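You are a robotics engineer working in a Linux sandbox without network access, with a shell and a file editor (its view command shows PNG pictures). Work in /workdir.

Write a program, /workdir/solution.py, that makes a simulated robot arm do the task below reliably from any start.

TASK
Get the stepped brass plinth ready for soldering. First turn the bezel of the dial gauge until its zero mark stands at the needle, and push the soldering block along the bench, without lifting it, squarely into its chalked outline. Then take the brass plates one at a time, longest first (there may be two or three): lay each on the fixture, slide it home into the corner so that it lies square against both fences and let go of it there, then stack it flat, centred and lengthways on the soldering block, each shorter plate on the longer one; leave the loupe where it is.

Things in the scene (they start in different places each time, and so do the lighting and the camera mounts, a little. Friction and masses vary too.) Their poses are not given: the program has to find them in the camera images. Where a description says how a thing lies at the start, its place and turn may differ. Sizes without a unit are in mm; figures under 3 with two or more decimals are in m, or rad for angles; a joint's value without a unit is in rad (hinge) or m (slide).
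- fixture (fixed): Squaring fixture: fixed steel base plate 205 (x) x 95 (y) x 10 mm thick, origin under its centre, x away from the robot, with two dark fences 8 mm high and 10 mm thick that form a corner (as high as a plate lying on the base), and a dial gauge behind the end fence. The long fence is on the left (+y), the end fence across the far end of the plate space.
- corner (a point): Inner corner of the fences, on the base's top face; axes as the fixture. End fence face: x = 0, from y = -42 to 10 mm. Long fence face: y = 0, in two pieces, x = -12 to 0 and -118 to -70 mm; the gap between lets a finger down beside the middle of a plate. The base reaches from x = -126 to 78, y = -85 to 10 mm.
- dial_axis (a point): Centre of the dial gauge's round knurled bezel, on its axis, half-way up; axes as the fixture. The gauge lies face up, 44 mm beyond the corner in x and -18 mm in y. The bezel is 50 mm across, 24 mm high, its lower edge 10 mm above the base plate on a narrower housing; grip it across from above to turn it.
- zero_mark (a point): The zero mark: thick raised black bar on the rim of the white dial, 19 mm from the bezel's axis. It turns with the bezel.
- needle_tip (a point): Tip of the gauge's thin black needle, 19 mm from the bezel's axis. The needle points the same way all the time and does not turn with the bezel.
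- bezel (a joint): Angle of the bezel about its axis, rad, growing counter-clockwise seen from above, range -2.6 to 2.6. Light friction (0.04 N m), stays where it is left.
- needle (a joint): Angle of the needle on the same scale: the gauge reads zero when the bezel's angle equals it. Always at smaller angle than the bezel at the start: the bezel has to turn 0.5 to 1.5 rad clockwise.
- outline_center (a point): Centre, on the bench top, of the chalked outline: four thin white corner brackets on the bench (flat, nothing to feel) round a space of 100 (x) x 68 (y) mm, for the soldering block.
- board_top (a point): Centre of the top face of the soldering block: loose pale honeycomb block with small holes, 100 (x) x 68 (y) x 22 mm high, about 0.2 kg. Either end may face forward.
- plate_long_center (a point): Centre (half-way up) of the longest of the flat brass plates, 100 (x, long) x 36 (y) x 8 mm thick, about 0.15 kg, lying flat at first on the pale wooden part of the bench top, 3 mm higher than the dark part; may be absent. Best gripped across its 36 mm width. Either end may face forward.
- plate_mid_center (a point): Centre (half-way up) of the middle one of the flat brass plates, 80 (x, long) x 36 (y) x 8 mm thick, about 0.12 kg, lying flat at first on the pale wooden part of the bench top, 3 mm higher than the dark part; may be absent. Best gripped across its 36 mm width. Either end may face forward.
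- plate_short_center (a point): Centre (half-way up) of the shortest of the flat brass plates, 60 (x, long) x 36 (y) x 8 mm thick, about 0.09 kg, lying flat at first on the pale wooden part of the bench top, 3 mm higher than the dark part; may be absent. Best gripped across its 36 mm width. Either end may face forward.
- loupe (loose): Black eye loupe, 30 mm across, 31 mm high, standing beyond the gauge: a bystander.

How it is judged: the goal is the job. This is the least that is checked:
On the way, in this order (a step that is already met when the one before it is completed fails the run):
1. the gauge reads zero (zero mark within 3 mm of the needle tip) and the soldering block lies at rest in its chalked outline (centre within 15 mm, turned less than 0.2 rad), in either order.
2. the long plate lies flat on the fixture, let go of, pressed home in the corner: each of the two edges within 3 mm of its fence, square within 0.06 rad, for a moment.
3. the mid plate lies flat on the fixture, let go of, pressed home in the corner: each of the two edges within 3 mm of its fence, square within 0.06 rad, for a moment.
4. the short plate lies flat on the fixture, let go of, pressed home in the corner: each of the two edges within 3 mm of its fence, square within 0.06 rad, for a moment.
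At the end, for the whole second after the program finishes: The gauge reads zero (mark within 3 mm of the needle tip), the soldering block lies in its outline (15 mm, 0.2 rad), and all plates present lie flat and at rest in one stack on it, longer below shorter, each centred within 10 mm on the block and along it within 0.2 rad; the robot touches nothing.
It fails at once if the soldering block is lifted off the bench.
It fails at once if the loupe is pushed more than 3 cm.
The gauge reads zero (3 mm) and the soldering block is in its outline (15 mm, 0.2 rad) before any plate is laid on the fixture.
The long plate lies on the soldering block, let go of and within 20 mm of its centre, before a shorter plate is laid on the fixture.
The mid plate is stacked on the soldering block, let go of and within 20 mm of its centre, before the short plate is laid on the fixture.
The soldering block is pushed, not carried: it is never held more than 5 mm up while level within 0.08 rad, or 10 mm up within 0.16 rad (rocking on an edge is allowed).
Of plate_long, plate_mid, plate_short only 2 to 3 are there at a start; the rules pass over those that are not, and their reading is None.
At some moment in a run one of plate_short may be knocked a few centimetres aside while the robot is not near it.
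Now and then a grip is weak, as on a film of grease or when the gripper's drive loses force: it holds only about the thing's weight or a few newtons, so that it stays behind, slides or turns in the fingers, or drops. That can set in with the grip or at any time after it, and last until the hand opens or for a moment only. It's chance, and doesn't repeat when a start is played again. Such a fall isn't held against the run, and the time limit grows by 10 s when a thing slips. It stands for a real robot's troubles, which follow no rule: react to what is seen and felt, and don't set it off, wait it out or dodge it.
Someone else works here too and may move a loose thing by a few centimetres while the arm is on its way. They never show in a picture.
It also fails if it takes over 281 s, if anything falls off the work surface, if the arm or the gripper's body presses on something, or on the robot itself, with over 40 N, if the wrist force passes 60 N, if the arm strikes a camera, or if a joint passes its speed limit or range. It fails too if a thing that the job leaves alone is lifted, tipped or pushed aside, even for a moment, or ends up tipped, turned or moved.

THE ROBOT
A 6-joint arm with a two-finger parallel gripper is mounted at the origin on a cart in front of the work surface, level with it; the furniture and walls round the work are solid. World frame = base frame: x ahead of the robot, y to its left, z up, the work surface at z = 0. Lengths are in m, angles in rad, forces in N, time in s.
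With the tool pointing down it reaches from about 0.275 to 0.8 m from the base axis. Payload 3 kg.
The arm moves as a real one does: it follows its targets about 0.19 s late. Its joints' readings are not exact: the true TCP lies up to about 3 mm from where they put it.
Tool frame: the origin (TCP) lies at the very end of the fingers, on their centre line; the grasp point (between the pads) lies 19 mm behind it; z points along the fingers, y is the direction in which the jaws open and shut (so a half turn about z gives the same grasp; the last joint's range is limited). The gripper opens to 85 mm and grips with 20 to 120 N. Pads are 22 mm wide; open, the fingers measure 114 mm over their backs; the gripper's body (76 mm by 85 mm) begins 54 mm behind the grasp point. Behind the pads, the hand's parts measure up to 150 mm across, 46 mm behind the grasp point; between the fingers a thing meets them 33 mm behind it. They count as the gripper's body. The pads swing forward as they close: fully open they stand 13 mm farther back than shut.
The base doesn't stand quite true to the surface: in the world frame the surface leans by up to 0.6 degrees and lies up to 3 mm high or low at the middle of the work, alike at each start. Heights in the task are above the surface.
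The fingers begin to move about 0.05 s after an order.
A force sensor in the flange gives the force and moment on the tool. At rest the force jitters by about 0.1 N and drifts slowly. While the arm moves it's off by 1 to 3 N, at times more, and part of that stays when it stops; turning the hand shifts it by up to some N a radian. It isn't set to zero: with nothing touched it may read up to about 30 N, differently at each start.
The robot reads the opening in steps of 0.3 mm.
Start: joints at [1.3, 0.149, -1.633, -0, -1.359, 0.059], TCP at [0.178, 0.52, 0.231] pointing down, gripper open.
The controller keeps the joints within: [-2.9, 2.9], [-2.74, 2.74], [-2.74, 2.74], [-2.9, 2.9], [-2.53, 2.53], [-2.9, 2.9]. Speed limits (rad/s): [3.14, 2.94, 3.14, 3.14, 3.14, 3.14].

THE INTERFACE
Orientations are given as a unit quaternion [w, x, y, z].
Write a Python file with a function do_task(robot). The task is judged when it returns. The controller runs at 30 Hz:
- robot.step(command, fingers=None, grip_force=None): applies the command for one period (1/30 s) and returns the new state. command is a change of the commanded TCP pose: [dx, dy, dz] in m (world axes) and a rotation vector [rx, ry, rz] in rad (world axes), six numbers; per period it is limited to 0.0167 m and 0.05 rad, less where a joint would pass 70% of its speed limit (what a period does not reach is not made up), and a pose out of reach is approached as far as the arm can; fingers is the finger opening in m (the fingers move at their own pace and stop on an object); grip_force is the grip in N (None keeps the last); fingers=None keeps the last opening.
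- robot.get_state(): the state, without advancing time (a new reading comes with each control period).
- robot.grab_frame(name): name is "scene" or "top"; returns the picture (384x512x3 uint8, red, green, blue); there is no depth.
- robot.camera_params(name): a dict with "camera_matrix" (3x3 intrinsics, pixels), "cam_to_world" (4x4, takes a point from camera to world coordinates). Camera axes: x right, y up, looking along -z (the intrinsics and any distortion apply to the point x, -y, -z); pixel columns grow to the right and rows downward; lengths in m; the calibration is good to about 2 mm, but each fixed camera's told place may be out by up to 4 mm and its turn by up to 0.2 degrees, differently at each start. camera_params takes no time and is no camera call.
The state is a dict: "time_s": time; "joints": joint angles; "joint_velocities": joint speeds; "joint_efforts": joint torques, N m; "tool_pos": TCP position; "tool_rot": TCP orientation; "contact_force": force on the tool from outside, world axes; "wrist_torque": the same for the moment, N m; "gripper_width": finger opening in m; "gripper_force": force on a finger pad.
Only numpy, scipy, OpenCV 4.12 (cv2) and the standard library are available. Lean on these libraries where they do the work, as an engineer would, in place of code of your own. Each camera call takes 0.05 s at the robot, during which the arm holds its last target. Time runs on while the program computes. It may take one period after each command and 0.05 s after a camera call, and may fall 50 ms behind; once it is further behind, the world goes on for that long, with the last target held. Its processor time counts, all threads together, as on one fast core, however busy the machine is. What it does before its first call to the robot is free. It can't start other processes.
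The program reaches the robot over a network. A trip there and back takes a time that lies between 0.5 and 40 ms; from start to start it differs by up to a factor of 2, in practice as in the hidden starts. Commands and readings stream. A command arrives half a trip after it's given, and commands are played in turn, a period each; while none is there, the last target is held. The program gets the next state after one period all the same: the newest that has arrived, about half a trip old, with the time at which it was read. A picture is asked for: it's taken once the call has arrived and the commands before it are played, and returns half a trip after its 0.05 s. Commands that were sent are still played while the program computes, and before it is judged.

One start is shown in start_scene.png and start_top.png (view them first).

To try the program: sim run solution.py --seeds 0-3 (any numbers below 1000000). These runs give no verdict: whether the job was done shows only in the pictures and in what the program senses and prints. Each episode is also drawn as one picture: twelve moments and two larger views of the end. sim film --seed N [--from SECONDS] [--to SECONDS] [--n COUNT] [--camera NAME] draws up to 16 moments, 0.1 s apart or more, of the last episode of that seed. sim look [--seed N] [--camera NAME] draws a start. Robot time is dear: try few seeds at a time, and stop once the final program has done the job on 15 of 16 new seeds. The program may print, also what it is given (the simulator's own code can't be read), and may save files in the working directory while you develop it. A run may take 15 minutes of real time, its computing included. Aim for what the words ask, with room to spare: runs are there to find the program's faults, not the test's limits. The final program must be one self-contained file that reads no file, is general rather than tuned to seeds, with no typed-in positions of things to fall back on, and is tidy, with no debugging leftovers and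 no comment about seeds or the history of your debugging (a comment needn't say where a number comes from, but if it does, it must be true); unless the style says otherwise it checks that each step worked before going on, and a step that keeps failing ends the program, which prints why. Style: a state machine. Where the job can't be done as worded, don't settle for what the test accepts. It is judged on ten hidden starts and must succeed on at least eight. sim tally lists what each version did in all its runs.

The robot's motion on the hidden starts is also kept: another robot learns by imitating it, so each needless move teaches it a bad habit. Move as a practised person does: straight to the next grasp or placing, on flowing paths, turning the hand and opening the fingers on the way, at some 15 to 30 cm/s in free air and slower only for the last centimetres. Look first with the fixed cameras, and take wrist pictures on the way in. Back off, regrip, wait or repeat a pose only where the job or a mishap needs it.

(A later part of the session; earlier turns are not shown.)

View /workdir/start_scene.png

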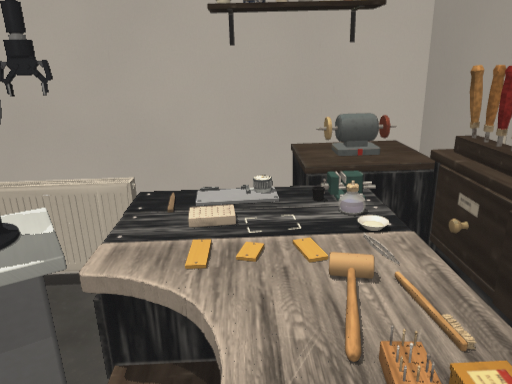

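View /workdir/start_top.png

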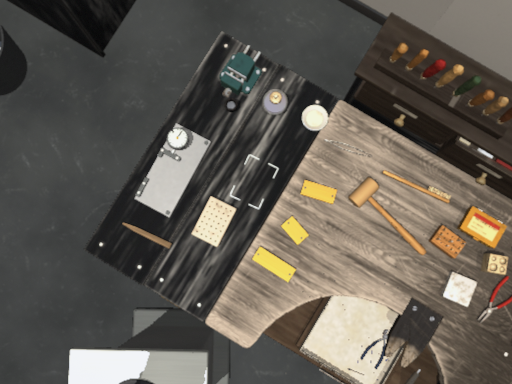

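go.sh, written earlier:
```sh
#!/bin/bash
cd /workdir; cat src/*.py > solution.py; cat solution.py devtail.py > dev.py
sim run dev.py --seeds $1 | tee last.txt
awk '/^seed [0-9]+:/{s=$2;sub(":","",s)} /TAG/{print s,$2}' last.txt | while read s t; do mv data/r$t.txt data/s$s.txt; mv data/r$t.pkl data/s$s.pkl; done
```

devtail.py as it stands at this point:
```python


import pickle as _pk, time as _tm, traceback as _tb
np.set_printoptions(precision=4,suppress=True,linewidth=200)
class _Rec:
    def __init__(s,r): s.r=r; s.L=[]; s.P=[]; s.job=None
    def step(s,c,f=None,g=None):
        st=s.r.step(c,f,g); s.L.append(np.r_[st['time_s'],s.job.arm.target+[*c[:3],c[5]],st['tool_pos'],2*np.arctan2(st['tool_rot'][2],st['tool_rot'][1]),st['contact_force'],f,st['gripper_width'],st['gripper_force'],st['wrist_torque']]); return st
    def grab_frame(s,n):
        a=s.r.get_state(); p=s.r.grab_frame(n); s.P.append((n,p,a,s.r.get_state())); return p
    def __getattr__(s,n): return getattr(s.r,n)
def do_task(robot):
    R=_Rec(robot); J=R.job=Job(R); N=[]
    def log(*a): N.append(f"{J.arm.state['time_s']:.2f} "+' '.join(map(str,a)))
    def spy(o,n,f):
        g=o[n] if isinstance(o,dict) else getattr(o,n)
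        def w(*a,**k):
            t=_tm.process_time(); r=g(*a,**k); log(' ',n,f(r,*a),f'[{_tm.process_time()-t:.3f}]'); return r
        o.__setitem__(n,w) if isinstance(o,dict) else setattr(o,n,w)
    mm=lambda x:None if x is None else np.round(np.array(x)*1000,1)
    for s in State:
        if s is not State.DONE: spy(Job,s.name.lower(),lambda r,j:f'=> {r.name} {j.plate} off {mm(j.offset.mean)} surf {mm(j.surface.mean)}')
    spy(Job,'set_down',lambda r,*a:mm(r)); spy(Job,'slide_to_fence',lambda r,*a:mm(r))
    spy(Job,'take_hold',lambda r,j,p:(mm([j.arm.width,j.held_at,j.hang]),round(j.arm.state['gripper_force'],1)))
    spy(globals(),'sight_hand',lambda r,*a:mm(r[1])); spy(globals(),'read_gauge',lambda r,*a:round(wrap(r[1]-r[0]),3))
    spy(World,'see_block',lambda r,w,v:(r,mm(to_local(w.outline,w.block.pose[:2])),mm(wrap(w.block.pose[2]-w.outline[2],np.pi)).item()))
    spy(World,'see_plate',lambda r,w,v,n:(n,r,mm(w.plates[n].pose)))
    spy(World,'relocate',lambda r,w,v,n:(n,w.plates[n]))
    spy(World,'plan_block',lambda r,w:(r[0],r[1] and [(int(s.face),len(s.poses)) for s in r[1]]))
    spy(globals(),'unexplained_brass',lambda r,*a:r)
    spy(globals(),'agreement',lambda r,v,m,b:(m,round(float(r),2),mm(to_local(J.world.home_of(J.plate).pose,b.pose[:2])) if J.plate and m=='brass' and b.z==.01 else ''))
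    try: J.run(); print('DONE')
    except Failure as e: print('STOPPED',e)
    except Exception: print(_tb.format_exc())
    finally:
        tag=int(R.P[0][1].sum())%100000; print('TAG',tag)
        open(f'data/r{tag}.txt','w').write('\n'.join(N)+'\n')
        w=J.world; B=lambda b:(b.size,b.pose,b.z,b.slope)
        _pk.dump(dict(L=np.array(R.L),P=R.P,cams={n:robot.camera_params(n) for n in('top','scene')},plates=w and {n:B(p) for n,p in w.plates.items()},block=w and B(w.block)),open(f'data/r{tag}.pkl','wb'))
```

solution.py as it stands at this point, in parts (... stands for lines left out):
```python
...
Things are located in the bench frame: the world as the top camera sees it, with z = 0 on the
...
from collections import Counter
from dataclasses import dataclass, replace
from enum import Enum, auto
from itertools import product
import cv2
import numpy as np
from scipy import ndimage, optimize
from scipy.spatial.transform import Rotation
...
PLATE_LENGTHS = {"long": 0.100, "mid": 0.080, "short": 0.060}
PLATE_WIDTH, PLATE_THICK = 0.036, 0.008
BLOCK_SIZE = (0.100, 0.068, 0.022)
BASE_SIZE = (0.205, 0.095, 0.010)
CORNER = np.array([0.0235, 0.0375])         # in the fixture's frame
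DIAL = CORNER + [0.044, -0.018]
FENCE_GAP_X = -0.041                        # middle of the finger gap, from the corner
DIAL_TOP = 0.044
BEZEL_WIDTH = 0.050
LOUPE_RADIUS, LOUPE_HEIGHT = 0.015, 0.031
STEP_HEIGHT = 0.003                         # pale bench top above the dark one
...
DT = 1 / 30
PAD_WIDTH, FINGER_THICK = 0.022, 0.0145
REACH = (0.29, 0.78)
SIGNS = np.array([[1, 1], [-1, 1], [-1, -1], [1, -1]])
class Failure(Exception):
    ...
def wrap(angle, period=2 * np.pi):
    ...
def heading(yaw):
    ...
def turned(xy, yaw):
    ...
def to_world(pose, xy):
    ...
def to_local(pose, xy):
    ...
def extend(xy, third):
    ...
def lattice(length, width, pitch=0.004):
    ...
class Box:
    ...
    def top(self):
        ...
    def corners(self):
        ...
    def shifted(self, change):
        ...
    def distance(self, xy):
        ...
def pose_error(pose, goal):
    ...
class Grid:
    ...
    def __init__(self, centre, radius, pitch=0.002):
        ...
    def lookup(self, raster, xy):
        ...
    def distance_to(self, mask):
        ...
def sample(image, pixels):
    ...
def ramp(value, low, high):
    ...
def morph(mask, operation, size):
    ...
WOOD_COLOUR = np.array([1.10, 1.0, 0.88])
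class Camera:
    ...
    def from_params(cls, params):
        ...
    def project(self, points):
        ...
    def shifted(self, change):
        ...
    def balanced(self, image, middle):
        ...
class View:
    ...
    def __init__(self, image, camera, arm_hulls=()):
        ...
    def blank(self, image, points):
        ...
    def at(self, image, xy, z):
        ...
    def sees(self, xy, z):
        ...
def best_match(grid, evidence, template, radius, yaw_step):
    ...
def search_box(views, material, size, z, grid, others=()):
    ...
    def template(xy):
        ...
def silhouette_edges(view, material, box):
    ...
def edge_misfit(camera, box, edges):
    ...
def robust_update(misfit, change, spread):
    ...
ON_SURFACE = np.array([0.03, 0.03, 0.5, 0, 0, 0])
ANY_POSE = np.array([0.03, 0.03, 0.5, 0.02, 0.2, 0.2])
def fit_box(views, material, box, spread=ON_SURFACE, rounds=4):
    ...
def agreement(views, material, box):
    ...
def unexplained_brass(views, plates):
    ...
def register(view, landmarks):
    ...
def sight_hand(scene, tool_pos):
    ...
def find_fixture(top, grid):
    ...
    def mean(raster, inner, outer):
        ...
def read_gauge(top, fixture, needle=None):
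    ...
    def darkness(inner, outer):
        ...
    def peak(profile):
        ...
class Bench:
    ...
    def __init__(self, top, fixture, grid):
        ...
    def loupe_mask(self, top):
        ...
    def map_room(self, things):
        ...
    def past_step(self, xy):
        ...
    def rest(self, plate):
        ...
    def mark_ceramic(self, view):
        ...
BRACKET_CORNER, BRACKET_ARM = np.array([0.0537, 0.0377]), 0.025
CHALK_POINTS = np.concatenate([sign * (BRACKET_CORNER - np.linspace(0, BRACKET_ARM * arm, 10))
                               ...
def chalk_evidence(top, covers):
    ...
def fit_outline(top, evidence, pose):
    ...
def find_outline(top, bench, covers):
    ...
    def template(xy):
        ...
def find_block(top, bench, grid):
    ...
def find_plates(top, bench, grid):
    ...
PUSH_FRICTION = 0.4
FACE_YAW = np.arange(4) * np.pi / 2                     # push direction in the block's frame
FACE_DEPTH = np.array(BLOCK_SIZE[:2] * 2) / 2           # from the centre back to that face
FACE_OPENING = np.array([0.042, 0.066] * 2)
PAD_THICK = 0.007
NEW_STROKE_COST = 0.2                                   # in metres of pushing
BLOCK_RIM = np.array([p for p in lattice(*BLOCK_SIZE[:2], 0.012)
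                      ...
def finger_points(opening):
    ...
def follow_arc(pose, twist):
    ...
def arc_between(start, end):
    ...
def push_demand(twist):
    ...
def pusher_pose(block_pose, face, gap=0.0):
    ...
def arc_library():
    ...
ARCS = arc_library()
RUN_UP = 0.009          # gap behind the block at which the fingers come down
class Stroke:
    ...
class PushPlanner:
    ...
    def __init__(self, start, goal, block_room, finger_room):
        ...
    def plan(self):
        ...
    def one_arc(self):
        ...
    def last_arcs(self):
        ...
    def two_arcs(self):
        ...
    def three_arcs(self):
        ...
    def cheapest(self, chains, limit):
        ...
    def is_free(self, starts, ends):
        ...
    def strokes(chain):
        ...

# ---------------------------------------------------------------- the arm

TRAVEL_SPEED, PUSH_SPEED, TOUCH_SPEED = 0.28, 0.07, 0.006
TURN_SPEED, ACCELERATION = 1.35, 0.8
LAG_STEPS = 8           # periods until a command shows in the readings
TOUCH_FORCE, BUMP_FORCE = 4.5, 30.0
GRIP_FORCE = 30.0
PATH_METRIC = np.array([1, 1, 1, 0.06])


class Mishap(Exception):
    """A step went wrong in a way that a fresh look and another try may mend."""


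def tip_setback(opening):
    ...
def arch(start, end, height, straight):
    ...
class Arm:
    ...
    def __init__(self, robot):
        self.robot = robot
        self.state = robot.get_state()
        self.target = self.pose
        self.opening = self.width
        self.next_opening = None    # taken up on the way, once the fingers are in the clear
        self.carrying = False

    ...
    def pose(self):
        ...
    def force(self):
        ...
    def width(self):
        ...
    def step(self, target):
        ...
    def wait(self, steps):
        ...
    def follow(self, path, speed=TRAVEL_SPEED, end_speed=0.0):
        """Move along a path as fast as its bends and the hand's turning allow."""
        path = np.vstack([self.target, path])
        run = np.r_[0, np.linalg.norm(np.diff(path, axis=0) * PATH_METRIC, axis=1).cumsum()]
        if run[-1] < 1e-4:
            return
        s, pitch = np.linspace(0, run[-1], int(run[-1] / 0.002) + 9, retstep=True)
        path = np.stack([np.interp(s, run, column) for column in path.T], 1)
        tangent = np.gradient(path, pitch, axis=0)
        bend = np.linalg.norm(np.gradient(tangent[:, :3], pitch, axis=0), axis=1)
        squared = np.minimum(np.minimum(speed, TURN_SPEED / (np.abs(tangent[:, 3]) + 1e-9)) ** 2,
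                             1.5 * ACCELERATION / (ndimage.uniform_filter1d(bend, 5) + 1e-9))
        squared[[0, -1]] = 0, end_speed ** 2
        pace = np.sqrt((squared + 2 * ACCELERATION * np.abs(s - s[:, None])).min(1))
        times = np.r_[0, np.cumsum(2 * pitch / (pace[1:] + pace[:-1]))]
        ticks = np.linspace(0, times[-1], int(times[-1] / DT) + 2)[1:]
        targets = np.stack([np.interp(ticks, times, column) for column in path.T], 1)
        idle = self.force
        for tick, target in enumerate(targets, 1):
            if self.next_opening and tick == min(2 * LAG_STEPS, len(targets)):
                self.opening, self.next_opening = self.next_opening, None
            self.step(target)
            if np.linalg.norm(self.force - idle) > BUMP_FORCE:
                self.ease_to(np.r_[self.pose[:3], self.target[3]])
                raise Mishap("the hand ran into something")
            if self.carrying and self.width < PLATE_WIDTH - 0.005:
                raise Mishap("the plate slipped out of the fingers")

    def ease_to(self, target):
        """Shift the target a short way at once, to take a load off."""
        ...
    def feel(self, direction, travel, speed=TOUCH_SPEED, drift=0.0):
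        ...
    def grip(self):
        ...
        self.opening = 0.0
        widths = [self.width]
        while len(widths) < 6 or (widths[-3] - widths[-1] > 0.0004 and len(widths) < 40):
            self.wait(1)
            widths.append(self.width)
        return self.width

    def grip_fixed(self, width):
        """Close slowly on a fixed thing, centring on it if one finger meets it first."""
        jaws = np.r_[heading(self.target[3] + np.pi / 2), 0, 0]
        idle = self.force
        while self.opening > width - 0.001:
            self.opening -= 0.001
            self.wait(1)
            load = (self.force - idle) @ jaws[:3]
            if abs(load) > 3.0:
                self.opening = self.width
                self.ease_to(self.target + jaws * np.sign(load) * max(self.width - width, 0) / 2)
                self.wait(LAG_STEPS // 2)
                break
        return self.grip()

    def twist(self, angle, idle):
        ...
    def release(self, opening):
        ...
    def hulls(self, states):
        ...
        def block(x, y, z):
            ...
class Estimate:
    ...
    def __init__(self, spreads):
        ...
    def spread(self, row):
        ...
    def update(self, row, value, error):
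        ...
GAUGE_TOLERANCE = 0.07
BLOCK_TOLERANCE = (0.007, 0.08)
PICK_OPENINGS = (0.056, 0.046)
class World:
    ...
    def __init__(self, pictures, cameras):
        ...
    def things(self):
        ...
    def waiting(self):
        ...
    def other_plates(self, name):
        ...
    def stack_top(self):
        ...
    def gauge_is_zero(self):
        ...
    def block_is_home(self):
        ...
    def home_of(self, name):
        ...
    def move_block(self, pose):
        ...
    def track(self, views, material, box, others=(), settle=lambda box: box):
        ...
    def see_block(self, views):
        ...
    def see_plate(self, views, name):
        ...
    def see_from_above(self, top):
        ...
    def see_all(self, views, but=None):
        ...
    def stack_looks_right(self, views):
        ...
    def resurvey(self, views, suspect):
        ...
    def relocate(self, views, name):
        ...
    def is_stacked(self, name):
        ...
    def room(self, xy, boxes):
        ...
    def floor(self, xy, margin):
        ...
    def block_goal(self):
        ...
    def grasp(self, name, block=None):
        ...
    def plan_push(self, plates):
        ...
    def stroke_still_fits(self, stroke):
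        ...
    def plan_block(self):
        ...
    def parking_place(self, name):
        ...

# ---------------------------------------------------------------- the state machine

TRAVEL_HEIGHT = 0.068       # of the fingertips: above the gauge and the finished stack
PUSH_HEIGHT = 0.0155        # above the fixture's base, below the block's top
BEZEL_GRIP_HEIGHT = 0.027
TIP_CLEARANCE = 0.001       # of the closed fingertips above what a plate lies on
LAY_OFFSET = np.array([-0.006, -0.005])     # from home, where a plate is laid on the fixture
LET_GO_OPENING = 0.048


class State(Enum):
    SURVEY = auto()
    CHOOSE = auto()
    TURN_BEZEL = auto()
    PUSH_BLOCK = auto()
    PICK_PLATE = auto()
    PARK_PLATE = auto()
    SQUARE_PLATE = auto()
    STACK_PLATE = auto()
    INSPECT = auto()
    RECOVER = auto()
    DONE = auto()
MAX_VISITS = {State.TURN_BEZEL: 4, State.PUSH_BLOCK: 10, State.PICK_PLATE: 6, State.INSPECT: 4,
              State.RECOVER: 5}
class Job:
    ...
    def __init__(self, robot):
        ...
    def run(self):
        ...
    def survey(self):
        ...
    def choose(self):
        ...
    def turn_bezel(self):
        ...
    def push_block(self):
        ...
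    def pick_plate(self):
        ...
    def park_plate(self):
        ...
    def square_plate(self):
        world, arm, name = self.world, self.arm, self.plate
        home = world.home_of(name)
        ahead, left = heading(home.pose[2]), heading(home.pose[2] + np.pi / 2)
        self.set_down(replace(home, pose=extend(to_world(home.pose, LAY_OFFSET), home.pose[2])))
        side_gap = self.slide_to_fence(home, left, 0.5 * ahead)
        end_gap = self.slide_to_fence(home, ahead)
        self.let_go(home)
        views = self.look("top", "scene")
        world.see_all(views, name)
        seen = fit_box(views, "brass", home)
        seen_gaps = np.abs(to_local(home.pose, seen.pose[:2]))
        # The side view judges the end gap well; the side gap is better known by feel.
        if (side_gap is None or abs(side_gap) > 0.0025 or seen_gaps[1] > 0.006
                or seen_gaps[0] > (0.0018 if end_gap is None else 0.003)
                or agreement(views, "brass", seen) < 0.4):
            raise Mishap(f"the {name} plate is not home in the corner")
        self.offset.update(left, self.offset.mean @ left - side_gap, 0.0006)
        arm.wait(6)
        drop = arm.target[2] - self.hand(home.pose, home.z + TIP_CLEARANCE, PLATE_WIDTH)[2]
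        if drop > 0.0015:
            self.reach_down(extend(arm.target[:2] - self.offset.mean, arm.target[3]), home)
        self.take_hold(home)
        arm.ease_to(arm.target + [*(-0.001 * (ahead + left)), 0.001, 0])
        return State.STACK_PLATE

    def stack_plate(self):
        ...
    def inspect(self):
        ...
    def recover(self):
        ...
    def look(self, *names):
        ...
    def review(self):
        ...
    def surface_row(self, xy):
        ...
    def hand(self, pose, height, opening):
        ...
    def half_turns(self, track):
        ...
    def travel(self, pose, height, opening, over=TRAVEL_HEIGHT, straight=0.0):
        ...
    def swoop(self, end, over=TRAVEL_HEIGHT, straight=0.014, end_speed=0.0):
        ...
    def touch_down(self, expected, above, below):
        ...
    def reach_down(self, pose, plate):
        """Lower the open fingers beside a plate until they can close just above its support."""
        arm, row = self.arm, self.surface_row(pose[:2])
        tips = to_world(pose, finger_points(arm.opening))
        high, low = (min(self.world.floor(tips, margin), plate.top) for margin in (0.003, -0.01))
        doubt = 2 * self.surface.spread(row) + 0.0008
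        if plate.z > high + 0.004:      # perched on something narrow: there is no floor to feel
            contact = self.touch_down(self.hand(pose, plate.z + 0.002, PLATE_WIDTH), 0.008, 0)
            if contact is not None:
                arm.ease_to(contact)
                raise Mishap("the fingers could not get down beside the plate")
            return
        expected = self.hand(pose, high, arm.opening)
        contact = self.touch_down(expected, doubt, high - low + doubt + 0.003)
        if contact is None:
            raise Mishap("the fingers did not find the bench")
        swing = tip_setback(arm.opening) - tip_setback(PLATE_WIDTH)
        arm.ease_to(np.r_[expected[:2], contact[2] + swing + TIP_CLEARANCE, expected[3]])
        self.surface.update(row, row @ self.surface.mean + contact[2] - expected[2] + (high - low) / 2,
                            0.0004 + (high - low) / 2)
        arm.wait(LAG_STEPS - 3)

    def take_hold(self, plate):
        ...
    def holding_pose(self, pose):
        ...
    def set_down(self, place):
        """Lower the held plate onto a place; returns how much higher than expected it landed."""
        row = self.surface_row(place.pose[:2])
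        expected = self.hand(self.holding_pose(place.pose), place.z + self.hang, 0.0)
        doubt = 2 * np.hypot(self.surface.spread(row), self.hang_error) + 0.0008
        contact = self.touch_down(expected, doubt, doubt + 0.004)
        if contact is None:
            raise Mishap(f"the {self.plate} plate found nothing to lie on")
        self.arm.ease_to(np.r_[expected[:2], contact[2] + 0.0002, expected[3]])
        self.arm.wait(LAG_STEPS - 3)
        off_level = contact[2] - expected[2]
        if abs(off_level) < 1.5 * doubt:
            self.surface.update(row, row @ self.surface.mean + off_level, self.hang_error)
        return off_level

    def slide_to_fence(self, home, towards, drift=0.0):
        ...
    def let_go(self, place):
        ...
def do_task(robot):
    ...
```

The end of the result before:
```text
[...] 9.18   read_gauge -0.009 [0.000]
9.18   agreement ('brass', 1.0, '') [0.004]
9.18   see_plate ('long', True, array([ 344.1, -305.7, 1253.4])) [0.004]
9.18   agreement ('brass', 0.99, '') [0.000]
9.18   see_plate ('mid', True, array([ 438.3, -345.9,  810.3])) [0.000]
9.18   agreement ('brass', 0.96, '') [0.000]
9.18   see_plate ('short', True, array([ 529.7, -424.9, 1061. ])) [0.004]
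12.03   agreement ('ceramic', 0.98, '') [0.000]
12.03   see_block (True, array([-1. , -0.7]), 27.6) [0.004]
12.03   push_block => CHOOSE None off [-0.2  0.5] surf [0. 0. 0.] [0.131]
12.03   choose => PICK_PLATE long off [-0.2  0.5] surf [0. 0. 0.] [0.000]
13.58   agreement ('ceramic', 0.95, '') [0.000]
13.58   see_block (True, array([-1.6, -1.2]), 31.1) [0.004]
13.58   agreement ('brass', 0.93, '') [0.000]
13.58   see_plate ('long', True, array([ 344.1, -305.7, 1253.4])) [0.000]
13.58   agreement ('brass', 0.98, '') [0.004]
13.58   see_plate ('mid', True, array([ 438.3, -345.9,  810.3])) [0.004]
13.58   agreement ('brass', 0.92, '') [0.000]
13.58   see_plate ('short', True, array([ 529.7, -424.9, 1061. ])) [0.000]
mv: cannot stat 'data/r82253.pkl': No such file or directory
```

```bash
cd /workdir; sed -i "s/cams={n:robot.camera_params(n) for n in('top','scene')}/cams=C/; s/J=R.job=Job(R); N=\[\]/J=R.job=Job(R); N=[]; C={n:robot.camera_params(n) for n in('top','scene')}/" devtail.py; cat > tr.py <<'E'
import pickle,sys,numpy as np
L=pickle.load(open(f'/workdir/data/s{sys.argv[1]}.pkl','rb'))['L']; a,b=map(float,sys.argv[2:4]); k=int(sys.argv[4]) if len(sys.argv)>4 else 1
for r in L[(L[:,0]>=a)&(L[:,0]<=b)][::k]: print(f"{r[0]:6.2f} cmd {r[1]*1e3:6.1f} {r[2]*1e3:6.1f} {r[3]*1e3:5.1f} {r[4]:5.2f} | {r[5]*1e3:6.1f} {r[6]*1e3:6.1f} {r[7]*1e3:5.1f} {(r[8]+np.pi)%(2*np.pi)-np.pi:6.3f} F {r[9]:5.1f} {r[10]:5.1f} {r[11]:5.1f} w {r[12]*1e3:4.1f} {r[13]*1e3:4.1f} g {r[14]:4.1f}")
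E
./go.sh 7; python3 tr.py 7 4.6 7.6 2; echo; python3 tr.py 7 13.5 16
```

```text
seed 7: stopped at 39.04 s: the force at the wrist passed 60 N (39.04 s, 2.34 s of it while the program computed)
  peaks (forces smoothed over 0.04 s; joint_speed as a share of its limit): {'wrist_N': 62.8, 'joint_speed': 0.37}; upsets: ['plate_short knocked at 13.7 s']
  printed:
    SQUARE_PLATE: the hand ran into something
    SQUARE_PLATE: the hand ran into something
    SQUARE_PLATE: the hand ran into something
    SQUARE_PLATE: the hand ran into something
    TAG 82253
seed 7 drawn, picture: /workdir/pics/film_21_7.png
1 run
  4.61 cmd  634.4  -82.7  25.8 -0.01 |  636.3  -82.4  43.4 -0.005 F   0.5  -8.1   0.7 w 70.0 70.0 g  0.0
  4.67 cmd  634.4  -82.7  24.0 -0.01 |  637.3  -82.5  38.9 -0.005 F   0.7  -8.8   0.8 w 70.0 70.0 g  0.0
  4.74 cmd  634.4  -82.7  24.0 -0.01 |  638.1  -82.6  34.6 -0.005 F   1.0  -9.2   0.6 w 66.0 70.0 g  0.0
  4.81 cmd  634.4  -82.7  24.0 -0.01 |  637.9  -82.6  30.7 -0.005 F   0.9  -8.3   1.8 w 66.0 66.0 g  0.0
  4.88 cmd  634.4  -82.7  24.0 -0.01 |  636.7  -82.6  27.7 -0.005 F   0.7  -9.0   0.5 w 64.0 66.0 g  0.0
  4.94 cmd  634.4  -82.7  24.0 -0.01 |  635.8  -82.5  26.2 -0.005 F   0.9  -9.3   0.7 w 62.0 64.2 g  0.0
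  5.01 cmd  634.4  -82.7  24.0 -0.01 |  635.4  -82.5  25.6 -0.005 F   0.9  -9.2   1.0 w 60.0 62.3 g  0.0
  5.08 cmd  634.4  -82.7  24.0 -0.01 |  635.3  -82.5  25.4 -0.005 F   1.3  -8.9   1.3 w 58.0 60.2 g  0.0
  5.14 cmd  634.4  -82.7  24.0 -0.01 |  635.1  -82.5  25.2 -0.005 F   1.2  -9.1   1.4 w 56.0 58.3 g  0.0
  5.21 cmd  634.4  -82.7  24.0 -0.01 |  635.0  -82.5  25.1 -0.005 F   1.1  -9.0   1.0 w 54.0 56.2 g  0.0
  5.28 cmd  634.4  -82.7  24.0 -0.01 |  634.9  -82.5  25.0 -0.005 F   1.1  -9.3   1.0 w 52.0 54.3 g  0.0
  5.34 cmd  634.4  -82.7  24.0 -0.01 |  634.8  -82.5  24.9 -0.005 F   1.1  -9.6   1.1 w 50.0 52.2 g  0.0
  5.41 cmd  634.4  -82.7  24.0 -0.01 |  634.7  -82.5  24.9 -0.005 F   1.1  -9.1   0.9 w  0.0 50.0 g  0.0
  5.47 cmd  634.4  -82.7  24.0 -0.01 |  634.8  -82.4  25.0 -0.005 F  -2.2  -5.8  12.9 w  0.0 48.8 g 29.2
  5.54 cmd  634.4  -82.7  24.0 -0.01 |  634.8  -82.4  25.0 -0.005 F  -2.1  -5.2  13.8 w  0.0 48.8 g 29.4
  5.61 cmd  634.4  -82.7  24.0 -0.01 |  634.8  -82.4  25.0 -0.005 F  -2.4  -5.3  13.3 w  0.0 48.8 g 29.4
  5.67 cmd  634.4  -82.7  24.0 -0.03 |  634.8  -82.4  25.0 -0.005 F  -2.2  -5.2  13.6 w  0.0 48.8 g 29.4
  5.74 cmd  634.4  -82.7  24.0 -0.05 |  634.8  -82.4  25.0 -0.009 F  -2.0  -5.5  14.1 w  0.0 48.8 g 29.4
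  5.81 cmd  634.4  -82.7  24.0 -0.09 |  634.8  -82.4  25.0 -0.019 F  -2.1  -5.6  13.8 w  0.0 48.8 g 29.4
  5.88 cmd  634.4  -82.7  24.0 -0.13 |  634.8  -82.4  25.0 -0.037 F  -1.8  -5.2  13.9 w  0.0 48.8 g 29.4
  5.94 cmd  634.4  -82.7  24.0 -0.19 |  634.8  -82.4  25.0 -0.063 F  -3.0  -6.5  13.0 w  0.0 48.8 g 29.4
  6.01 cmd  634.4  -82.7  24.0 -0.25 |  634.8  -82.4  25.0 -0.098 F  -1.8  -6.5  14.3 w  0.0 48.8 g 29.4
  6.08 cmd  634.4  -82.7  24.0 -0.32 |  634.8  -82.4  25.0 -0.142 F  -2.5  -6.8  13.2 w  0.0 48.8 g 29.4
  6.14 cmd  634.4  -82.7  24.0 -0.39 |  634.8  -82.4  25.0 -0.195 F  -3.5  -7.3  13.2 w  0.0 48.8 g 29.4
  6.21 cmd  634.4  -82.7  24.0 -0.47 |  634.8  -82.5  25.0 -0.254 F  -2.7  -7.1  13.6 w  0.0 48.8 g 29.4
  6.28 cmd  634.4  -82.7  24.0 -0.54 |  634.8  -82.5  25.0 -0.319 F  -3.4  -7.8  14.9 w  0.0 48.8 g 29.4
  6.34 cmd  634.4  -82.7  24.0 -0.62 |  634.8  -82.5  25.0 -0.390 F  -3.7  -8.6  13.9 w  0.0 48.8 g 29.4
  6.41 cmd  634.3  -82.7  24.0 -0.70 |  634.7  -82.5  25.0 -0.465 F  -3.6 -10.4  13.7 w  0.0 48.8 g 29.4
  6.47 cmd  634.3  -82.7  24.0 -0.78 |  634.7  -82.5  25.0 -0.542 F  -4.5  -9.8  14.7 w  0.0 48.8 g 29.4
  6.54 cmd  634.3  -82.7  24.0 -0.86 |  634.7  -82.5  25.0 -0.620 F  -4.7 -10.1  13.2 w  0.0 48.8 g 29.5
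  6.61 cmd  634.3  -82.7  24.0 -0.93 |  634.7  -82.5  25.0 -0.697 F  -4.6 -11.5  15.9 w  0.0 48.8 g 29.5
  6.67 cmd  634.3  -82.7  24.0 -0.99 |  634.7  -82.5  25.0 -0.774 F  -5.7 -11.5  14.3 w  0.0 48.8 g 29.5
  6.74 cmd  634.2  -82.7  24.0 -1.05 |  634.7  -82.5  25.0 -0.847 F  -8.1 -12.8  14.4 w  0.0 48.8 g 29.5
  6.81 cmd  634.2  -82.7  24.0 -1.10 |  634.7  -82.5  25.0 -0.916 F  -7.6 -12.9  15.1 w  0.0 48.8 g 29.6
  6.88 cmd  634.1  -82.7  24.0 -1.14 |  634.7  -82.5  25.0 -0.979 F  -7.7 -12.8  14.8 w  0.0 48.8 g 29.6
  6.94 cmd  634.0  -82.7  24.0 -1.17 |  634.7  -82.5  25.0 -1.035 F  -9.3 -13.6  15.6 w  0.0 48.8 g 29.6
  7.01 cmd  634.0  -82.8  24.0 -1.19 |  634.7  -82.5  25.0 -1.084 F  -9.1 -12.1  14.9 w  0.0 48.8 g 29.6
  7.08 cmd  633.9  -82.8  24.0 -1.20 |  634.7  -82.6  25.0 -1.125 F  -9.4 -12.7  15.4 w  0.0 48.8 g 29.6
  7.14 cmd  633.9  -82.8  24.0 -1.20 |  634.6  -82.6  25.0 -1.156 F  -9.8 -12.2  15.7 w  0.0 48.8 g 29.6
  7.21 cmd  633.9  -82.8  24.0 -1.20 |  634.6  -82.6  25.0 -1.177 F -10.3 -12.1  15.7 w  0.0 48.8 g 29.7
  7.28 cmd  633.9  -82.8  24.0 -1.20 |  634.7  -82.6  25.0 -1.190 F  -9.6 -12.1  16.0 w  0.0 48.8 g 29.7
  7.34 cmd  633.9  -82.8  24.0 -1.20 |  634.6  -82.6  25.0 -1.197 F  -7.1 -12.1  19.4 w  0.0 48.8 g 29.9
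  7.41 cmd  633.9  -82.8  24.0 -1.20 |  634.6  -82.6  25.0 -1.201 F  -7.4 -12.0  19.8 w 64.0 48.8 g 29.9
  7.47 cmd  633.9  -82.8  24.0 -1.20 |  634.5  -82.4  24.6 -1.203 F  -2.3  -9.4  -0.1 w 64.0 51.3 g  0.0
  7.54 cmd  633.9  -82.8  24.0 -1.20 |  634.0  -82.4  24.2 -1.204 F  -2.5  -9.7   1.2 w 64.0 60.8 g  0.0

 13.53 cmd  342.7 -308.9  43.8 -1.89 |  354.1 -299.9  61.5 -1.777 F  -4.8  -9.4  -0.4 w 56.0 55.9 g  0.0
 13.56 cmd  342.6 -308.9  42.9 -1.89 |  351.3 -302.2  59.7 -1.804 F  -4.4 -10.0  -0.6 w 56.0 55.9 g  0.0
 13.68 cmd  342.6 -308.9  42.1 -1.89 |  346.3 -307.0  54.2 -1.859 F  -3.9  -9.7   0.1 w 56.0 55.9 g  0.0
 13.71 cmd  342.6 -308.9  41.1 -1.89 |  345.6 -307.7  52.6 -1.867 F  -4.7  -8.9   0.0 w 56.0 55.9 g  0.0
 13.74 cmd  342.6 -308.9  38.9 -1.89 |  345.2 -308.1  51.0 -1.872 F  -4.0  -9.4   0.1 w 56.0 55.9 g  0.0
 13.78 cmd  342.6 -308.9  35.8 -1.89 |  344.7 -308.4  49.5 -1.877 F  -4.0  -8.1   0.8 w 56.0 55.9 g  0.0
 13.81 cmd  342.6 -308.9  31.9 -1.89 |  344.4 -308.5  48.0 -1.880 F  -3.4  -8.8   1.5 w 56.0 55.9 g  0.0
 13.84 cmd  342.6 -308.9  27.0 -1.89 |  344.1 -308.6  46.4 -1.882 F  -4.6  -8.6   0.7 w 56.0 55.9 g  0.0
 13.88 cmd  342.6 -308.9  21.4 -1.89 |  344.0 -308.6  44.6 -1.883 F  -4.4  -8.3   0.7 w 56.0 55.9 g  0.0
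 13.91 cmd  342.6 -308.9  16.4 -1.89 |  343.9 -308.8  42.3 -1.884 F  -4.2  -8.1   0.7 w 56.0 55.9 g  0.0
 13.94 cmd  342.6 -308.9  12.3 -1.89 |  343.9 -308.9  39.5 -1.885 F  -4.2  -8.5   0.8 w 56.0 55.9 g  0.0
 13.97 cmd  342.6 -308.9   9.0 -1.89 |  344.0 -309.0  36.0 -1.886 F  -3.4  -7.9   0.5 w 56.0 55.9 g  0.0
 14.01 cmd  342.6 -308.9   6.6 -1.89 |  343.9 -309.0  31.9 -1.886 F  -4.4  -8.6   0.3 w 56.0 55.9 g  0.0
 14.04 cmd  342.6 -308.9   5.3 -1.89 |  343.8 -309.0  27.5 -1.887 F  -4.7  -9.5   0.4 w 56.0 55.9 g  0.0
 14.07 cmd  342.6 -308.9   4.4 -1.89 |  343.5 -308.9  22.9 -1.887 F  -4.3  -8.9   0.4 w 56.0 55.9 g  0.0
 14.11 cmd  342.6 -308.9   4.2 -1.89 |  343.1 -308.6  18.6 -1.887 F  -4.0  -8.7  -0.2 w 56.0 55.9 g  0.0
 14.14 cmd  342.6 -308.9   4.0 -1.89 |  342.7 -308.4  14.7 -1.887 F  -4.7  -8.7   0.7 w 56.0 55.9 g  0.0
 14.18 cmd  342.6 -308.9   3.8 -1.89 |  342.3 -308.2  11.5 -1.888 F  -4.8  -8.8   0.6 w 56.0 55.9 g  0.0
 14.21 cmd  342.6 -308.9   3.6 -1.89 |  342.1 -308.0   9.1 -1.888 F  -5.5  -8.8   0.5 w 56.0 55.9 g  0.0
 14.24 cmd  342.6 -308.9   3.4 -1.89 |  342.0 -308.0   7.3 -1.888 F  -5.0  -8.3   1.0 w 56.0 55.9 g  0.0
 14.28 cmd  342.6 -308.9   3.2 -1.89 |  342.0 -308.0   6.2 -1.888 F  -4.7  -8.5   1.0 w 56.0 55.9 g  0.0
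 14.31 cmd  342.6 -308.9   3.0 -1.89 |  342.1 -308.1   5.4 -1.888 F  -4.5  -8.1   0.7 w 56.0 55.9 g  0.0
 14.34 cmd  342.6 -308.9   2.8 -1.89 |  342.3 -308.3   5.0 -1.888 F  -4.0  -8.9   0.8 w 56.0 55.9 g  0.0
 14.38 cmd  342.6 -308.9   2.6 -1.89 |  342.5 -308.4   4.8 -1.888 F  -4.0  -9.1   0.2 w 56.0 55.9 g  0.0
 14.41 cmd  342.6 -308.9   2.4 -1.89 |  342.6 -308.6   4.6 -1.888 F  -3.9  -8.8   0.8 w 56.0 55.9 g  0.0
 14.44 cmd  342.6 -308.9   2.2 -1.89 |  342.8 -308.7   4.4 -1.888 F  -4.0  -9.0   0.4 w 56.0 55.9 g  0.0
 14.47 cmd  342.6 -308.9   2.0 -1.89 |  342.9 -308.8   4.3 -1.888 F  -4.0  -8.8   0.7 w 56.0 55.9 g  0.0
 14.51 cmd  342.6 -308.9   1.8 -1.89 |  342.9 -308.8   4.1 -1.888 F  -4.1  -8.8   0.6 w 56.0 55.9 g  0.0
 14.54 cmd  342.6 -308.9   1.6 -1.89 |  342.9 -308.8   3.8 -1.888 F  -4.2  -8.7   0.5 w 56.0 55.9 g  0.0
 14.57 cmd  342.6 -308.9   1.4 -1.89 |  342.9 -308.8   3.6 -1.888 F  -4.5  -8.7   0.4 w 56.0 55.9 g  0.0
 14.61 cmd  342.6 -308.9   1.2 -1.89 |  342.9 -308.8   3.4 -1.888 F  -4.4  -8.7  -0.3 w 56.0 55.9 g  0.0
 14.64 cmd  342.6 -308.9   1.0 -1.89 |  342.9 -308.8   3.1 -1.888 F  -4.5  -8.6  -0.3 w 56.0 55.9 g  0.0
 14.68 cmd  342.6 -308.9   0.8 -1.89 |  342.8 -308.8   2.9 -1.888 F  -4.7  -8.7   0.1 w 56.0 55.9 g  0.0
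 14.71 cmd  342.6 -308.9   0.6 -1.89 |  342.8 -308.8   2.6 -1.888 F  -4.4  -9.3   0.2 w 56.0 55.9 g  0.0
 14.74 cmd  342.6 -308.9   0.4 -1.89 |  342.8 -308.8   2.4 -1.888 F  -4.4  -8.7   0.9 w 56.0 55.9 g  0.5
 14.78 cmd  342.6 -308.9   0.2 -1.89 |  342.8 -308.8   2.3 -1.888 F  -4.9  -7.8  11.7 w 56.0 55.9 g  5.7
 14.81 cmd  342.6 -308.9   3.3 -1.89 |  342.8 -308.8   2.2 -1.888 F  -4.8  -7.7  16.0 w 56.0 55.9 g  7.9
 14.84 cmd  342.6 -308.9   6.4 -1.89 |  342.8 -308.7   2.2 -1.888 F  -4.3  -8.1  17.5 w 56.0 55.9 g  8.7
 14.88 cmd  342.6 -308.9   6.4 -1.89 |  342.8 -308.8   2.2 -1.888 F  -4.5  -8.0  18.0 w 56.0 55.9 g  8.8
 14.91 cmd  342.6 -308.9   6.4 -1.89 |  342.8 -308.8   2.2 -1.888 F  -4.3  -8.2  18.3 w 56.0 55.9 g  8.8
 14.94 cmd  342.6 -308.9   6.4 -1.89 |  342.8 -308.7   2.2 -1.888 F  -4.3  -8.2  17.9 w 56.0 55.9 g  8.8
 14.97 cmd  342.6 -308.9   6.4 -1.89 |  342.8 -308.8   2.2 -1.888 F  -4.5  -8.2  18.0 w 56.0 55.9 g  8.8
 15.01 cmd  342.6 -308.9   6.4 -1.89 |  342.8 -308.8   2.2 -1.888 F  -4.2  -8.1  18.0 w 56.0 55.9 g  8.8
 15.04 cmd  342.6 -308.9   6.4 -1.89 |  342.8 -308.8   2.2 -1.888 F  -4.5  -8.2  17.9 w  0.0 55.9 g  8.8
 15.07 cmd  342.6 -308.9   6.4 -1.89 |  342.7 -308.7   2.2 -1.888 F  -2.4  -9.6  15.5 w  0.0 55.9 g  7.7
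 15.11 cmd  342.6 -308.9   6.4 -1.89 |  342.3 -308.6   2.5 -1.888 F -21.9  -4.9  53.0 w  0.0 54.0 g 25.2
 15.14 cmd  342.6 -308.9   6.4 -1.89 |  342.2 -308.5   3.2 -1.888 F -24.4   2.6  80.1 w  0.0 49.4 g 40.3
 15.18 cmd  342.6 -308.9   6.4 -1.89 |  342.5 -308.8   4.0 -1.888 F -11.1  -5.0  57.6 w  0.0 45.1 g 28.5
 15.21 cmd  342.6 -308.9   6.4 -1.89 |  342.9 -309.2   4.7 -1.888 F   4.0 -20.8  36.2 w  0.0 40.5 g 16.5
 15.24 cmd  342.6 -308.9   6.4 -1.89 |  342.2 -309.1   5.0 -1.888 F -17.8  -7.4  55.2 w  0.0 37.8 g 27.7
 15.28 cmd  342.6 -308.9   6.4 -1.89 |  342.5 -309.3   5.3 -1.888 F  -6.2  -3.8  52.1 w  0.0 35.3 g 56.8
 15.31 cmd  342.6 -308.9   6.4 -1.89 |  342.5 -309.3   5.3 -1.888 F  -7.1  -6.0  47.7 w  0.0 35.3 g 54.8
 15.34 cmd  342.6 -308.9   6.4 -1.89 |  342.5 -309.3   5.4 -1.888 F  -7.4  -6.7  47.1 w  0.0 35.3 g 54.4
 15.38 cmd  342.6 -308.9   7.3 -1.89 |  342.5 -309.3   5.4 -1.888 F  -7.9  -6.6  47.1 w  0.0 35.3 g 54.4
 15.41 cmd  342.6 -308.9   8.3 -1.89 |  342.5 -309.3   5.4 -1.888 F  -7.9  -6.8  47.2 w  0.0 35.3 g 54.4
 15.44 cmd  342.6 -308.9  10.3 -1.89 |  342.5 -309.3   5.3 -1.888 F  -7.2  -6.8  47.1 w  0.0 35.3 g 54.4
 15.47 cmd  342.6 -308.9  13.4 -1.89 |  342.5 -309.3   5.4 -1.888 F  -7.4  -6.9  46.9 w  0.0 35.3 g 54.4
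 15.51 cmd  342.6 -308.9  17.2 -1.89 |  342.5 -309.3   5.4 -1.888 F  -7.6  -7.4  39.9 w  0.0 35.3 g 50.4
 15.54 cmd  342.7 -308.9  22.0 -1.89 |  342.5 -309.3   5.5 -1.888 F  -5.7  -9.7  17.6 w  0.0 35.0 g 38.8
 15.57 cmd  343.0 -308.5  27.6 -1.89 |  342.4 -309.1   5.8 -1.888 F  -5.0  -8.6  -1.3 w  0.0 35.0 g 30.1
 15.61 cmd  342.8 -308.6  22.1 -1.89 |  342.0 -308.9   6.6 -1.888 F  -3.8  -9.3  -2.0 w  0.0 35.0 g 30.1
 15.64 cmd  342.7 -308.8  16.7 -1.89 |  341.3 -308.3   8.0 -1.888 F  -3.8  -9.8  -1.9 w  0.0 35.0 g 30.1
 15.68 cmd  342.5 -308.9  11.2 -1.89 |  340.4 -307.6  10.3 -1.888 F  -4.6  -8.0  -1.4 w  0.0 35.0 g 30.1
 15.71 cmd  342.4 -309.1   5.8 -1.89 |  339.9 -307.2  12.6 -1.888 F  -3.5  -7.5  -0.9 w  0.0 35.0 g 30.1
 15.74 cmd  342.4 -309.1   5.4 -1.89 |  339.9 -307.2  14.3 -1.888 F  -4.3  -7.8  -0.3 w  0.0 35.0 g 30.1
 15.78 cmd  342.4 -309.1   5.0 -1.89 |  340.2 -307.4  14.8 -1.888 F  -3.5  -8.2  -0.4 w  0.0 35.0 g 30.1
 15.81 cmd  342.4 -309.1   4.6 -1.89 |  340.3 -307.5  14.7 -1.888 F  -4.4  -7.7  -0.7 w  0.0 35.0 g 30.1
 15.84 cmd  342.4 -309.1   4.2 -1.89 |  341.0 -308.0  14.2 -1.888 F  -5.0  -7.0  -0.9 w  0.0 35.0 g 30.1
 15.88 cmd  342.4 -309.1   3.9 -1.89 |  342.0 -308.8  13.4 -1.888 F  -3.8  -7.7  -0.3 w  0.0 35.0 g 30.1
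 15.91 cmd  342.4 -309.1   3.5 -1.89 |  342.7 -309.4  12.1 -1.888 F  -3.3  -8.0  -0.1 w  0.0 35.0 g 30.1
 15.94 cmd  342.4 -309.1   3.1 -1.89 |  343.1 -309.6  10.8 -1.888 F  -4.5  -8.4  -0.5 w  0.0 35.0 g 30.1
 15.97 cmd  342.4 -309.1   2.7 -1.89 |  343.1 -309.7   9.4 -1.887 F  -4.5  -8.5  -0.6 w  0.0 35.0 g 30.1
```

```bash
cd /workdir; cat > ed.py <<'E'
import glob
def sub(n,a,b):
    f=glob.glob(f'/workdir/src/{n}_*')[0]; s=open(f).read(); assert s.count(a)>=1,a; open(f,'w').write(s.replace(a,b))
E
python3 - <<'E'
from ed import sub
sub(4,'''    def grip_fixed(''','''    def rise_and_close(self, contact, width, clearance):
        """From fingertips resting on a surface, close towards a width as fast as the hand rises.

        The tips swing forward as they close, so they would otherwise dig in.
        """
        openings = np.linspace(width, self.opening, 20)
        floor = contact[2] + tip_setback(self.opening)
        self.ease_to(np.r_[self.target[:2], floor - tip_setback(width) + clearance + STICTION,
                           self.target[3]])
        for _ in range(3 * LAG_STEPS):
            self.opening = np.interp(floor + clearance / 4 - self.pose[2],
                                     tip_setback(openings), openings)
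            if self.opening < width + 0.002:
                break
            self.wait(1)

    def grip_fixed(''')
sub(4,'GRIP_FORCE = 30.0\n','GRIP_FORCE = 30.0\nSTICTION = 0.0009       # the arm stops this far short of a new height\n')
sub(4,'''        idle = self.force
        for tick''','''        for tick''')
sub(4,'if np.linalg.norm(self.force - idle) > BUMP_FORCE:','if tick > 1.5 * LAG_STEPS and np.linalg.norm(self.force - self.idle) > BUMP_FORCE:')
sub(4,'''slipped out of the fingers")
''','''slipped out of the fingers")
        if len(targets) > 3 * LAG_STEPS:
            self.idle = self.force
''')
sub(4,'''        self.opening = self.width
        self.next''','''        self.idle = self.force      # what the sensor read when last in free air
        self.opening = self.width
        self.next''')
sub(4,'''        squared[[0, -1]] = 0, end_speed ** 2
''','''        if end_speed:       # it is about to touch something: brake early
            squared = np.minimum(squared, end_speed ** 2 + 0.6 * ACCELERATION * s[::-1])
        squared[[0, -1]] = 0, end_speed ** 2
''')
sub(6,'''        swing = tip_setback(arm.opening) - tip_setback(PLATE_WIDTH)
        arm.ease_to(np.r_[expected[:2], contact[2] + swing + TIP_CLEARANCE, expected[3]])
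''','')
sub(6,'''(high - low) / 2)
        arm.wait(LAG_STEPS - 3)
''','''(high - low) / 2)
        arm.rise_and_close(contact, PLATE_WIDTH, TIP_CLEARANCE)
''')
sub(6,'contact[2] + 0.0002','contact[2] + STICTION')
sub(6,'[-0.006, -0.005]','[-0.008, -0.005]')
sub(6,'0.5 * ahead','0.7 * ahead')
E
./go.sh 7; grep -v "''" data/s7.txt | grep -v see_plate
```

```text
seed 7: ran (70.0 s, 3.2 s of it while the program computed)
  peaks (forces smoothed over 0.04 s; joint_speed as a share of its limit): {'wrist_N': 47.44, 'joint_speed': 0.37}; upsets: ['plate_short knocked at 13.7 s']
  printed:
    SQUARE_PLATE: the plate slipped out of the fingers
    SQUARE_PLATE: the long plate is not home in the corner
    SQUARE_PLATE: the long plate is not home in the corner
    SQUARE_PLATE: the long plate is not home in the corner
    SQUARE_PLATE: the long plate is not home in the corner
    SQUARE_PLATE: the long plate is not home in the corner
    STOPPED RECOVER keeps failing
    TAG 82253
seed 7 drawn, picture: /workdir/pics/film_22_7.png
1 run
0.00   read_gauge 1.2 [0.004]
0.00   survey => CHOOSE None off [0. 0.] surf [0. 0. 0.] [0.595]
0.00   choose => TURN_BEZEL None off [0. 0.] surf [0. 0. 0.] [0.000]
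4.15   sight_hand -0.5 [0.000]
7.45   turn_bezel => CHOOSE None off [-0.2  0.5] surf [0. 0. 0.] [0.156]
7.45   plan_block (None, [(0, 130)]) [0.015]
7.45   choose => PUSH_BLOCK None off [-0.2  0.5] surf [0. 0. 0.] [0.015]
9.14   see_block (True, array([-127.8,   -7.2]), -21.5) [0.003]
9.14   read_gauge -0.009 [0.004]
12.00   see_block (True, array([-1. , -0.7]), 27.9) [0.004]
12.00   push_block => CHOOSE None off [-0.2  0.5] surf [0. 0. 0.] [0.138]
12.00   choose => PICK_PLATE long off [-0.2  0.5] surf [0. 0. 0.] [0.000]
13.55   see_block (True, array([-1.5, -1.1]), 35.3) [0.003]
15.65   take_hold (array([35. ,  3.5,  0.7]), 30.4) [0.003]
15.65   pick_plate => SQUARE_PLATE long off [-0.2  0.5] surf [ 2.4 -4.3 -1.4] [0.100]
18.68   see_block (True, array([-1.5,  0.4]), 10.8) [0.004]
18.68   read_gauge -0.008 [0.000]
18.68   unexplained_brass 0 [0.000]
18.68   unexplained_brass 0 [0.000]
18.68   unexplained_brass 0 [0.000]
18.68   unexplained_brass 0 [0.000]
18.68   unexplained_brass 0 [0.004]
18.68   unexplained_brass 0 [0.000]
18.68   unexplained_brass 0 [0.004]
18.68   unexplained_brass 0 [0.000]
18.68   unexplained_brass 0 [0.000]
18.68   unexplained_brass 0 [0.000]
18.68   unexplained_brass 0 [0.000]
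18.68   unexplained_brass 0 [0.004]
18.68   unexplained_brass 0 [0.000]
18.68   unexplained_brass 0 [0.004]
18.68   relocate ('long', Box(size=(0.1, 0.036, 0.008), pose=array([ 0.3409, -0.3047,  1.2596]), z=np.float64(0.003), slope=(0.0, 0.0))) [0.484]
18.68   recover => CHOOSE long off [-0.2  0.5] surf [ 2.4 -4.3 -1.4] [0.584]
18.68   choose => PICK_PLATE long off [-0.2  0.5] surf [ 2.4 -4.3 -1.4] [0.000]
21.23   see_block (True, array([-1.6, -1.5]), 30.4) [0.000]
23.29   take_hold (array([35. ,  3.5,  0.7]), 30.1) [0.004]
23.29   pick_plate => SQUARE_PLATE long off [-0.2  0.5] surf [ 2.4 -4.4 -1.4] [0.126]
27.32   set_down -2.1 [0.111]
28.89   slide_to_fence 0.1 [0.041]
30.39   slide_to_fence None [0.043]
30.71   see_block (True, array([-1.5,  0.3]), 10.8) [0.004]
32.37   see_block (True, array([-1.5,  0.4]), 10.3) [0.004]
32.37   read_gauge -0.009 [0.000]
32.37   unexplained_brass 0 [0.004]
32.37   unexplained_brass 0 [0.000]
32.37   unexplained_brass 0 [0.004]
32.37   unexplained_brass 0 [0.000]
32.37   unexplained_brass 0 [0.000]
32.37   unexplained_brass 0 [0.004]
32.37   unexplained_brass 0 [0.000]
32.37   unexplained_brass 0 [0.004]
32.37   unexplained_brass 0 [0.000]
32.37   unexplained_brass 0 [0.004]
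32.37   unexplained_brass 142 [0.000]
32.37   unexplained_brass 0 [0.000]
32.37   unexplained_brass 0 [0.000]
32.37   relocate ('long', Box(size=(0.1, 0.036, 0.008), pose=array([ 0.5535, -0.0265, -0.6072]), z=np.float64(0.010824315767782403), slope=(np.float64(-0.00551813630761533), np.float64(-0.07245360043556123)))) [0.444]
32.37   recover => CHOOSE long off [-0.2  0.5] surf [ 1.5 -7.  -6.6] [0.507]
32.37   choose => PICK_PLATE long off [-0.2  0.5] surf [ 1.5 -7.  -6.6] [0.000]
33.79   see_block (True, array([-1.7, -0.9]), 26.4) [0.000]
36.02   take_hold (array([35.3,  4.4,  0.3]), 40.4) [0.007]
36.02   pick_plate => SQUARE_PLATE long off [-0.2  0.5] surf [ 1.9 -5.3 -5.5] [0.097]
37.83   set_down -0.5 [0.051]
38.99   slide_to_fence 5.0 [0.034]
39.92   slide_to_fence 6.9 [0.023]
40.25   see_block (True, array([-1.5,  0.4]), 10.6) [0.004]
41.87   see_block (True, array([-1.6,  0.4]), 10.5) [0.004]
41.87   read_gauge -0.009 [0.000]
41.87   unexplained_brass 0 [0.004]
41.87   unexplained_brass 0 [0.000]
41.87   unexplained_brass 0 [0.000]
41.87   unexplained_brass 0 [0.004]
41.87   unexplained_brass 0 [0.000]
41.87   unexplained_brass 0 [0.004]
41.87   unexplained_brass 0 [0.000]
41.87   unexplained_brass 0 [0.000]
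41.87   unexplained_brass 0 [0.004]
41.87   unexplained_brass 0 [0.000]
41.87   unexplained_brass 0 [0.004]
41.87   unexplained_brass 0 [0.000]
41.87   unexplained_brass 0 [0.004]
41.87   relocate ('long', Box(size=(0.1, 0.036, 0.008), pose=array([ 0.5493, -0.0289, -0.655 ]), z=np.float64(0.010234694536879063), slope=(np.float64(-0.0020622132449234446), np.float64(-0.047699666431503036)))) [0.468]
41.87   recover => CHOOSE long off [-0.2  0.5] surf [ 1.9 -5.3 -5.5] [0.519]
41.87   choose => PICK_PLATE long off [-0.2  0.5] surf [ 1.9 -5.3 -5.5] [0.000]
43.32   see_block (True, array([-1.6, -1. ]), 28.2) [0.004]
45.65   take_hold (array([35. ,  4.7,  0.2]), 48.8) [0.006]
45.65   pick_plate => SQUARE_PLATE long off [-0.2  0.5] surf [ 2.  -4.9 -5.1] [0.108]
47.48   set_down -0.6 [0.052]
48.65   slide_to_fence 5.3 [0.030]
49.62   slide_to_fence 6.1 [0.025]
49.93   see_block (True, array([-1.5,  0.3]), 10.5) [0.004]
51.56   see_block (True, array([-1.5,  0.4]), 10.2) [0.000]
51.56   read_gauge -0.01 [0.000]
51.56   unexplained_brass 0 [0.000]
51.56   unexplained_brass 0 [0.000]
51.56   unexplained_brass 0 [0.004]
51.56   unexplained_brass 0 [0.000]
51.56   unexplained_brass 0 [0.000]
51.56   unexplained_brass 0 [0.004]
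51.56   unexplained_brass 0 [0.000]
51.56   unexplained_brass 0 [0.004]
51.56   unexplained_brass 0 [0.000]
51.56   unexplained_brass 0 [0.000]
51.56   unexplained_brass 140 [0.004]
51.56   unexplained_brass 272 [0.000]
51.56   unexplained_brass 0 [0.004]
51.56   relocate ('long', Box(size=(0.1, 0.036, 0.008), pose=array([ 0.5497, -0.031 , -0.5928]), z=np.float64(0.010307445166137326), slope=(np.float64(-0.006341135945457761), np.float64(-0.06180204010153211)))) [0.460]
51.56   recover => CHOOSE long off [-0.2  0.5] surf [ 2.  -4.9 -5.1] [0.525]
51.56   choose => PICK_PLATE long off [-0.2  0.5] surf [ 2.  -4.9 -5.1] [0.000]
53.01   see_block (True, array([-1.6, -0.9]), 27.7) [0.004]
55.34   take_hold (array([35.3,  3.8,  0.4]), 41.5) [0.010]
55.34   pick_plate => SQUARE_PLATE long off [-0.2  0.5] surf [ 2.1 -4.6 -4.9] [0.123]
57.14   set_down -0.8 [0.047]
58.04   slide_to_fence 4.1 [0.023]
58.88   slide_to_fence 7.9 [0.027]
59.20   see_block (True, array([-1.6,  0.4]), 10.9) [0.004]
60.82   see_block (True, array([-1.6,  0.4]), 10.6) [0.004]
60.82   read_gauge -0.009 [0.000]
60.82   unexplained_brass 0 [0.004]
60.82   unexplained_brass 0 [0.000]
60.82   unexplained_brass 0 [0.000]
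60.82   unexplained_brass 0 [0.004]
60.82   unexplained_brass 0 [0.000]
60.82   unexplained_brass 0 [0.004]
60.82   unexplained_brass 0 [0.000]
60.82   unexplained_brass 0 [0.004]
60.82   unexplained_brass 0 [0.000]
60.82   unexplained_brass 0 [0.000]
60.82   unexplained_brass 0 [0.000]
60.82   unexplained_brass 306 [0.000]
60.82   unexplained_brass 0 [0.000]
60.82   relocate ('long', Box(size=(0.1, 0.036, 0.008), pose=array([ 0.5488, -0.0278, -0.6022]), z=np.float64(0.010072529333989937), slope=(np.float64(-0.010977636398994087), np.float64(-0.054598847020359983)))) [0.468]
60.82   recover => CHOOSE long off [-0.2  0.5] surf [ 2.1 -4.6 -5. ] [0.529]
60.82   choose => PICK_PLATE long off [-0.2  0.5] surf [ 2.1 -4.6 -5. ] [0.000]
62.23   see_block (True, array([-1.7, -1. ]), 26.9) [0.000]
64.57   take_hold (array([35. ,  4.6,  0.7]), 45.1) [0.010]
64.57   pick_plate => SQUARE_PLATE long off [-0.2  0.5] surf [ 2.1 -4.5 -4.8] [0.111]
66.43   set_down -1.4 [0.052]
67.53   slide_to_fence 4.4 [0.030]
68.37   slide_to_fence 7.2 [0.025]
68.69   see_block (True, array([-1.5,  0.4]), 10.6) [0.004]
```

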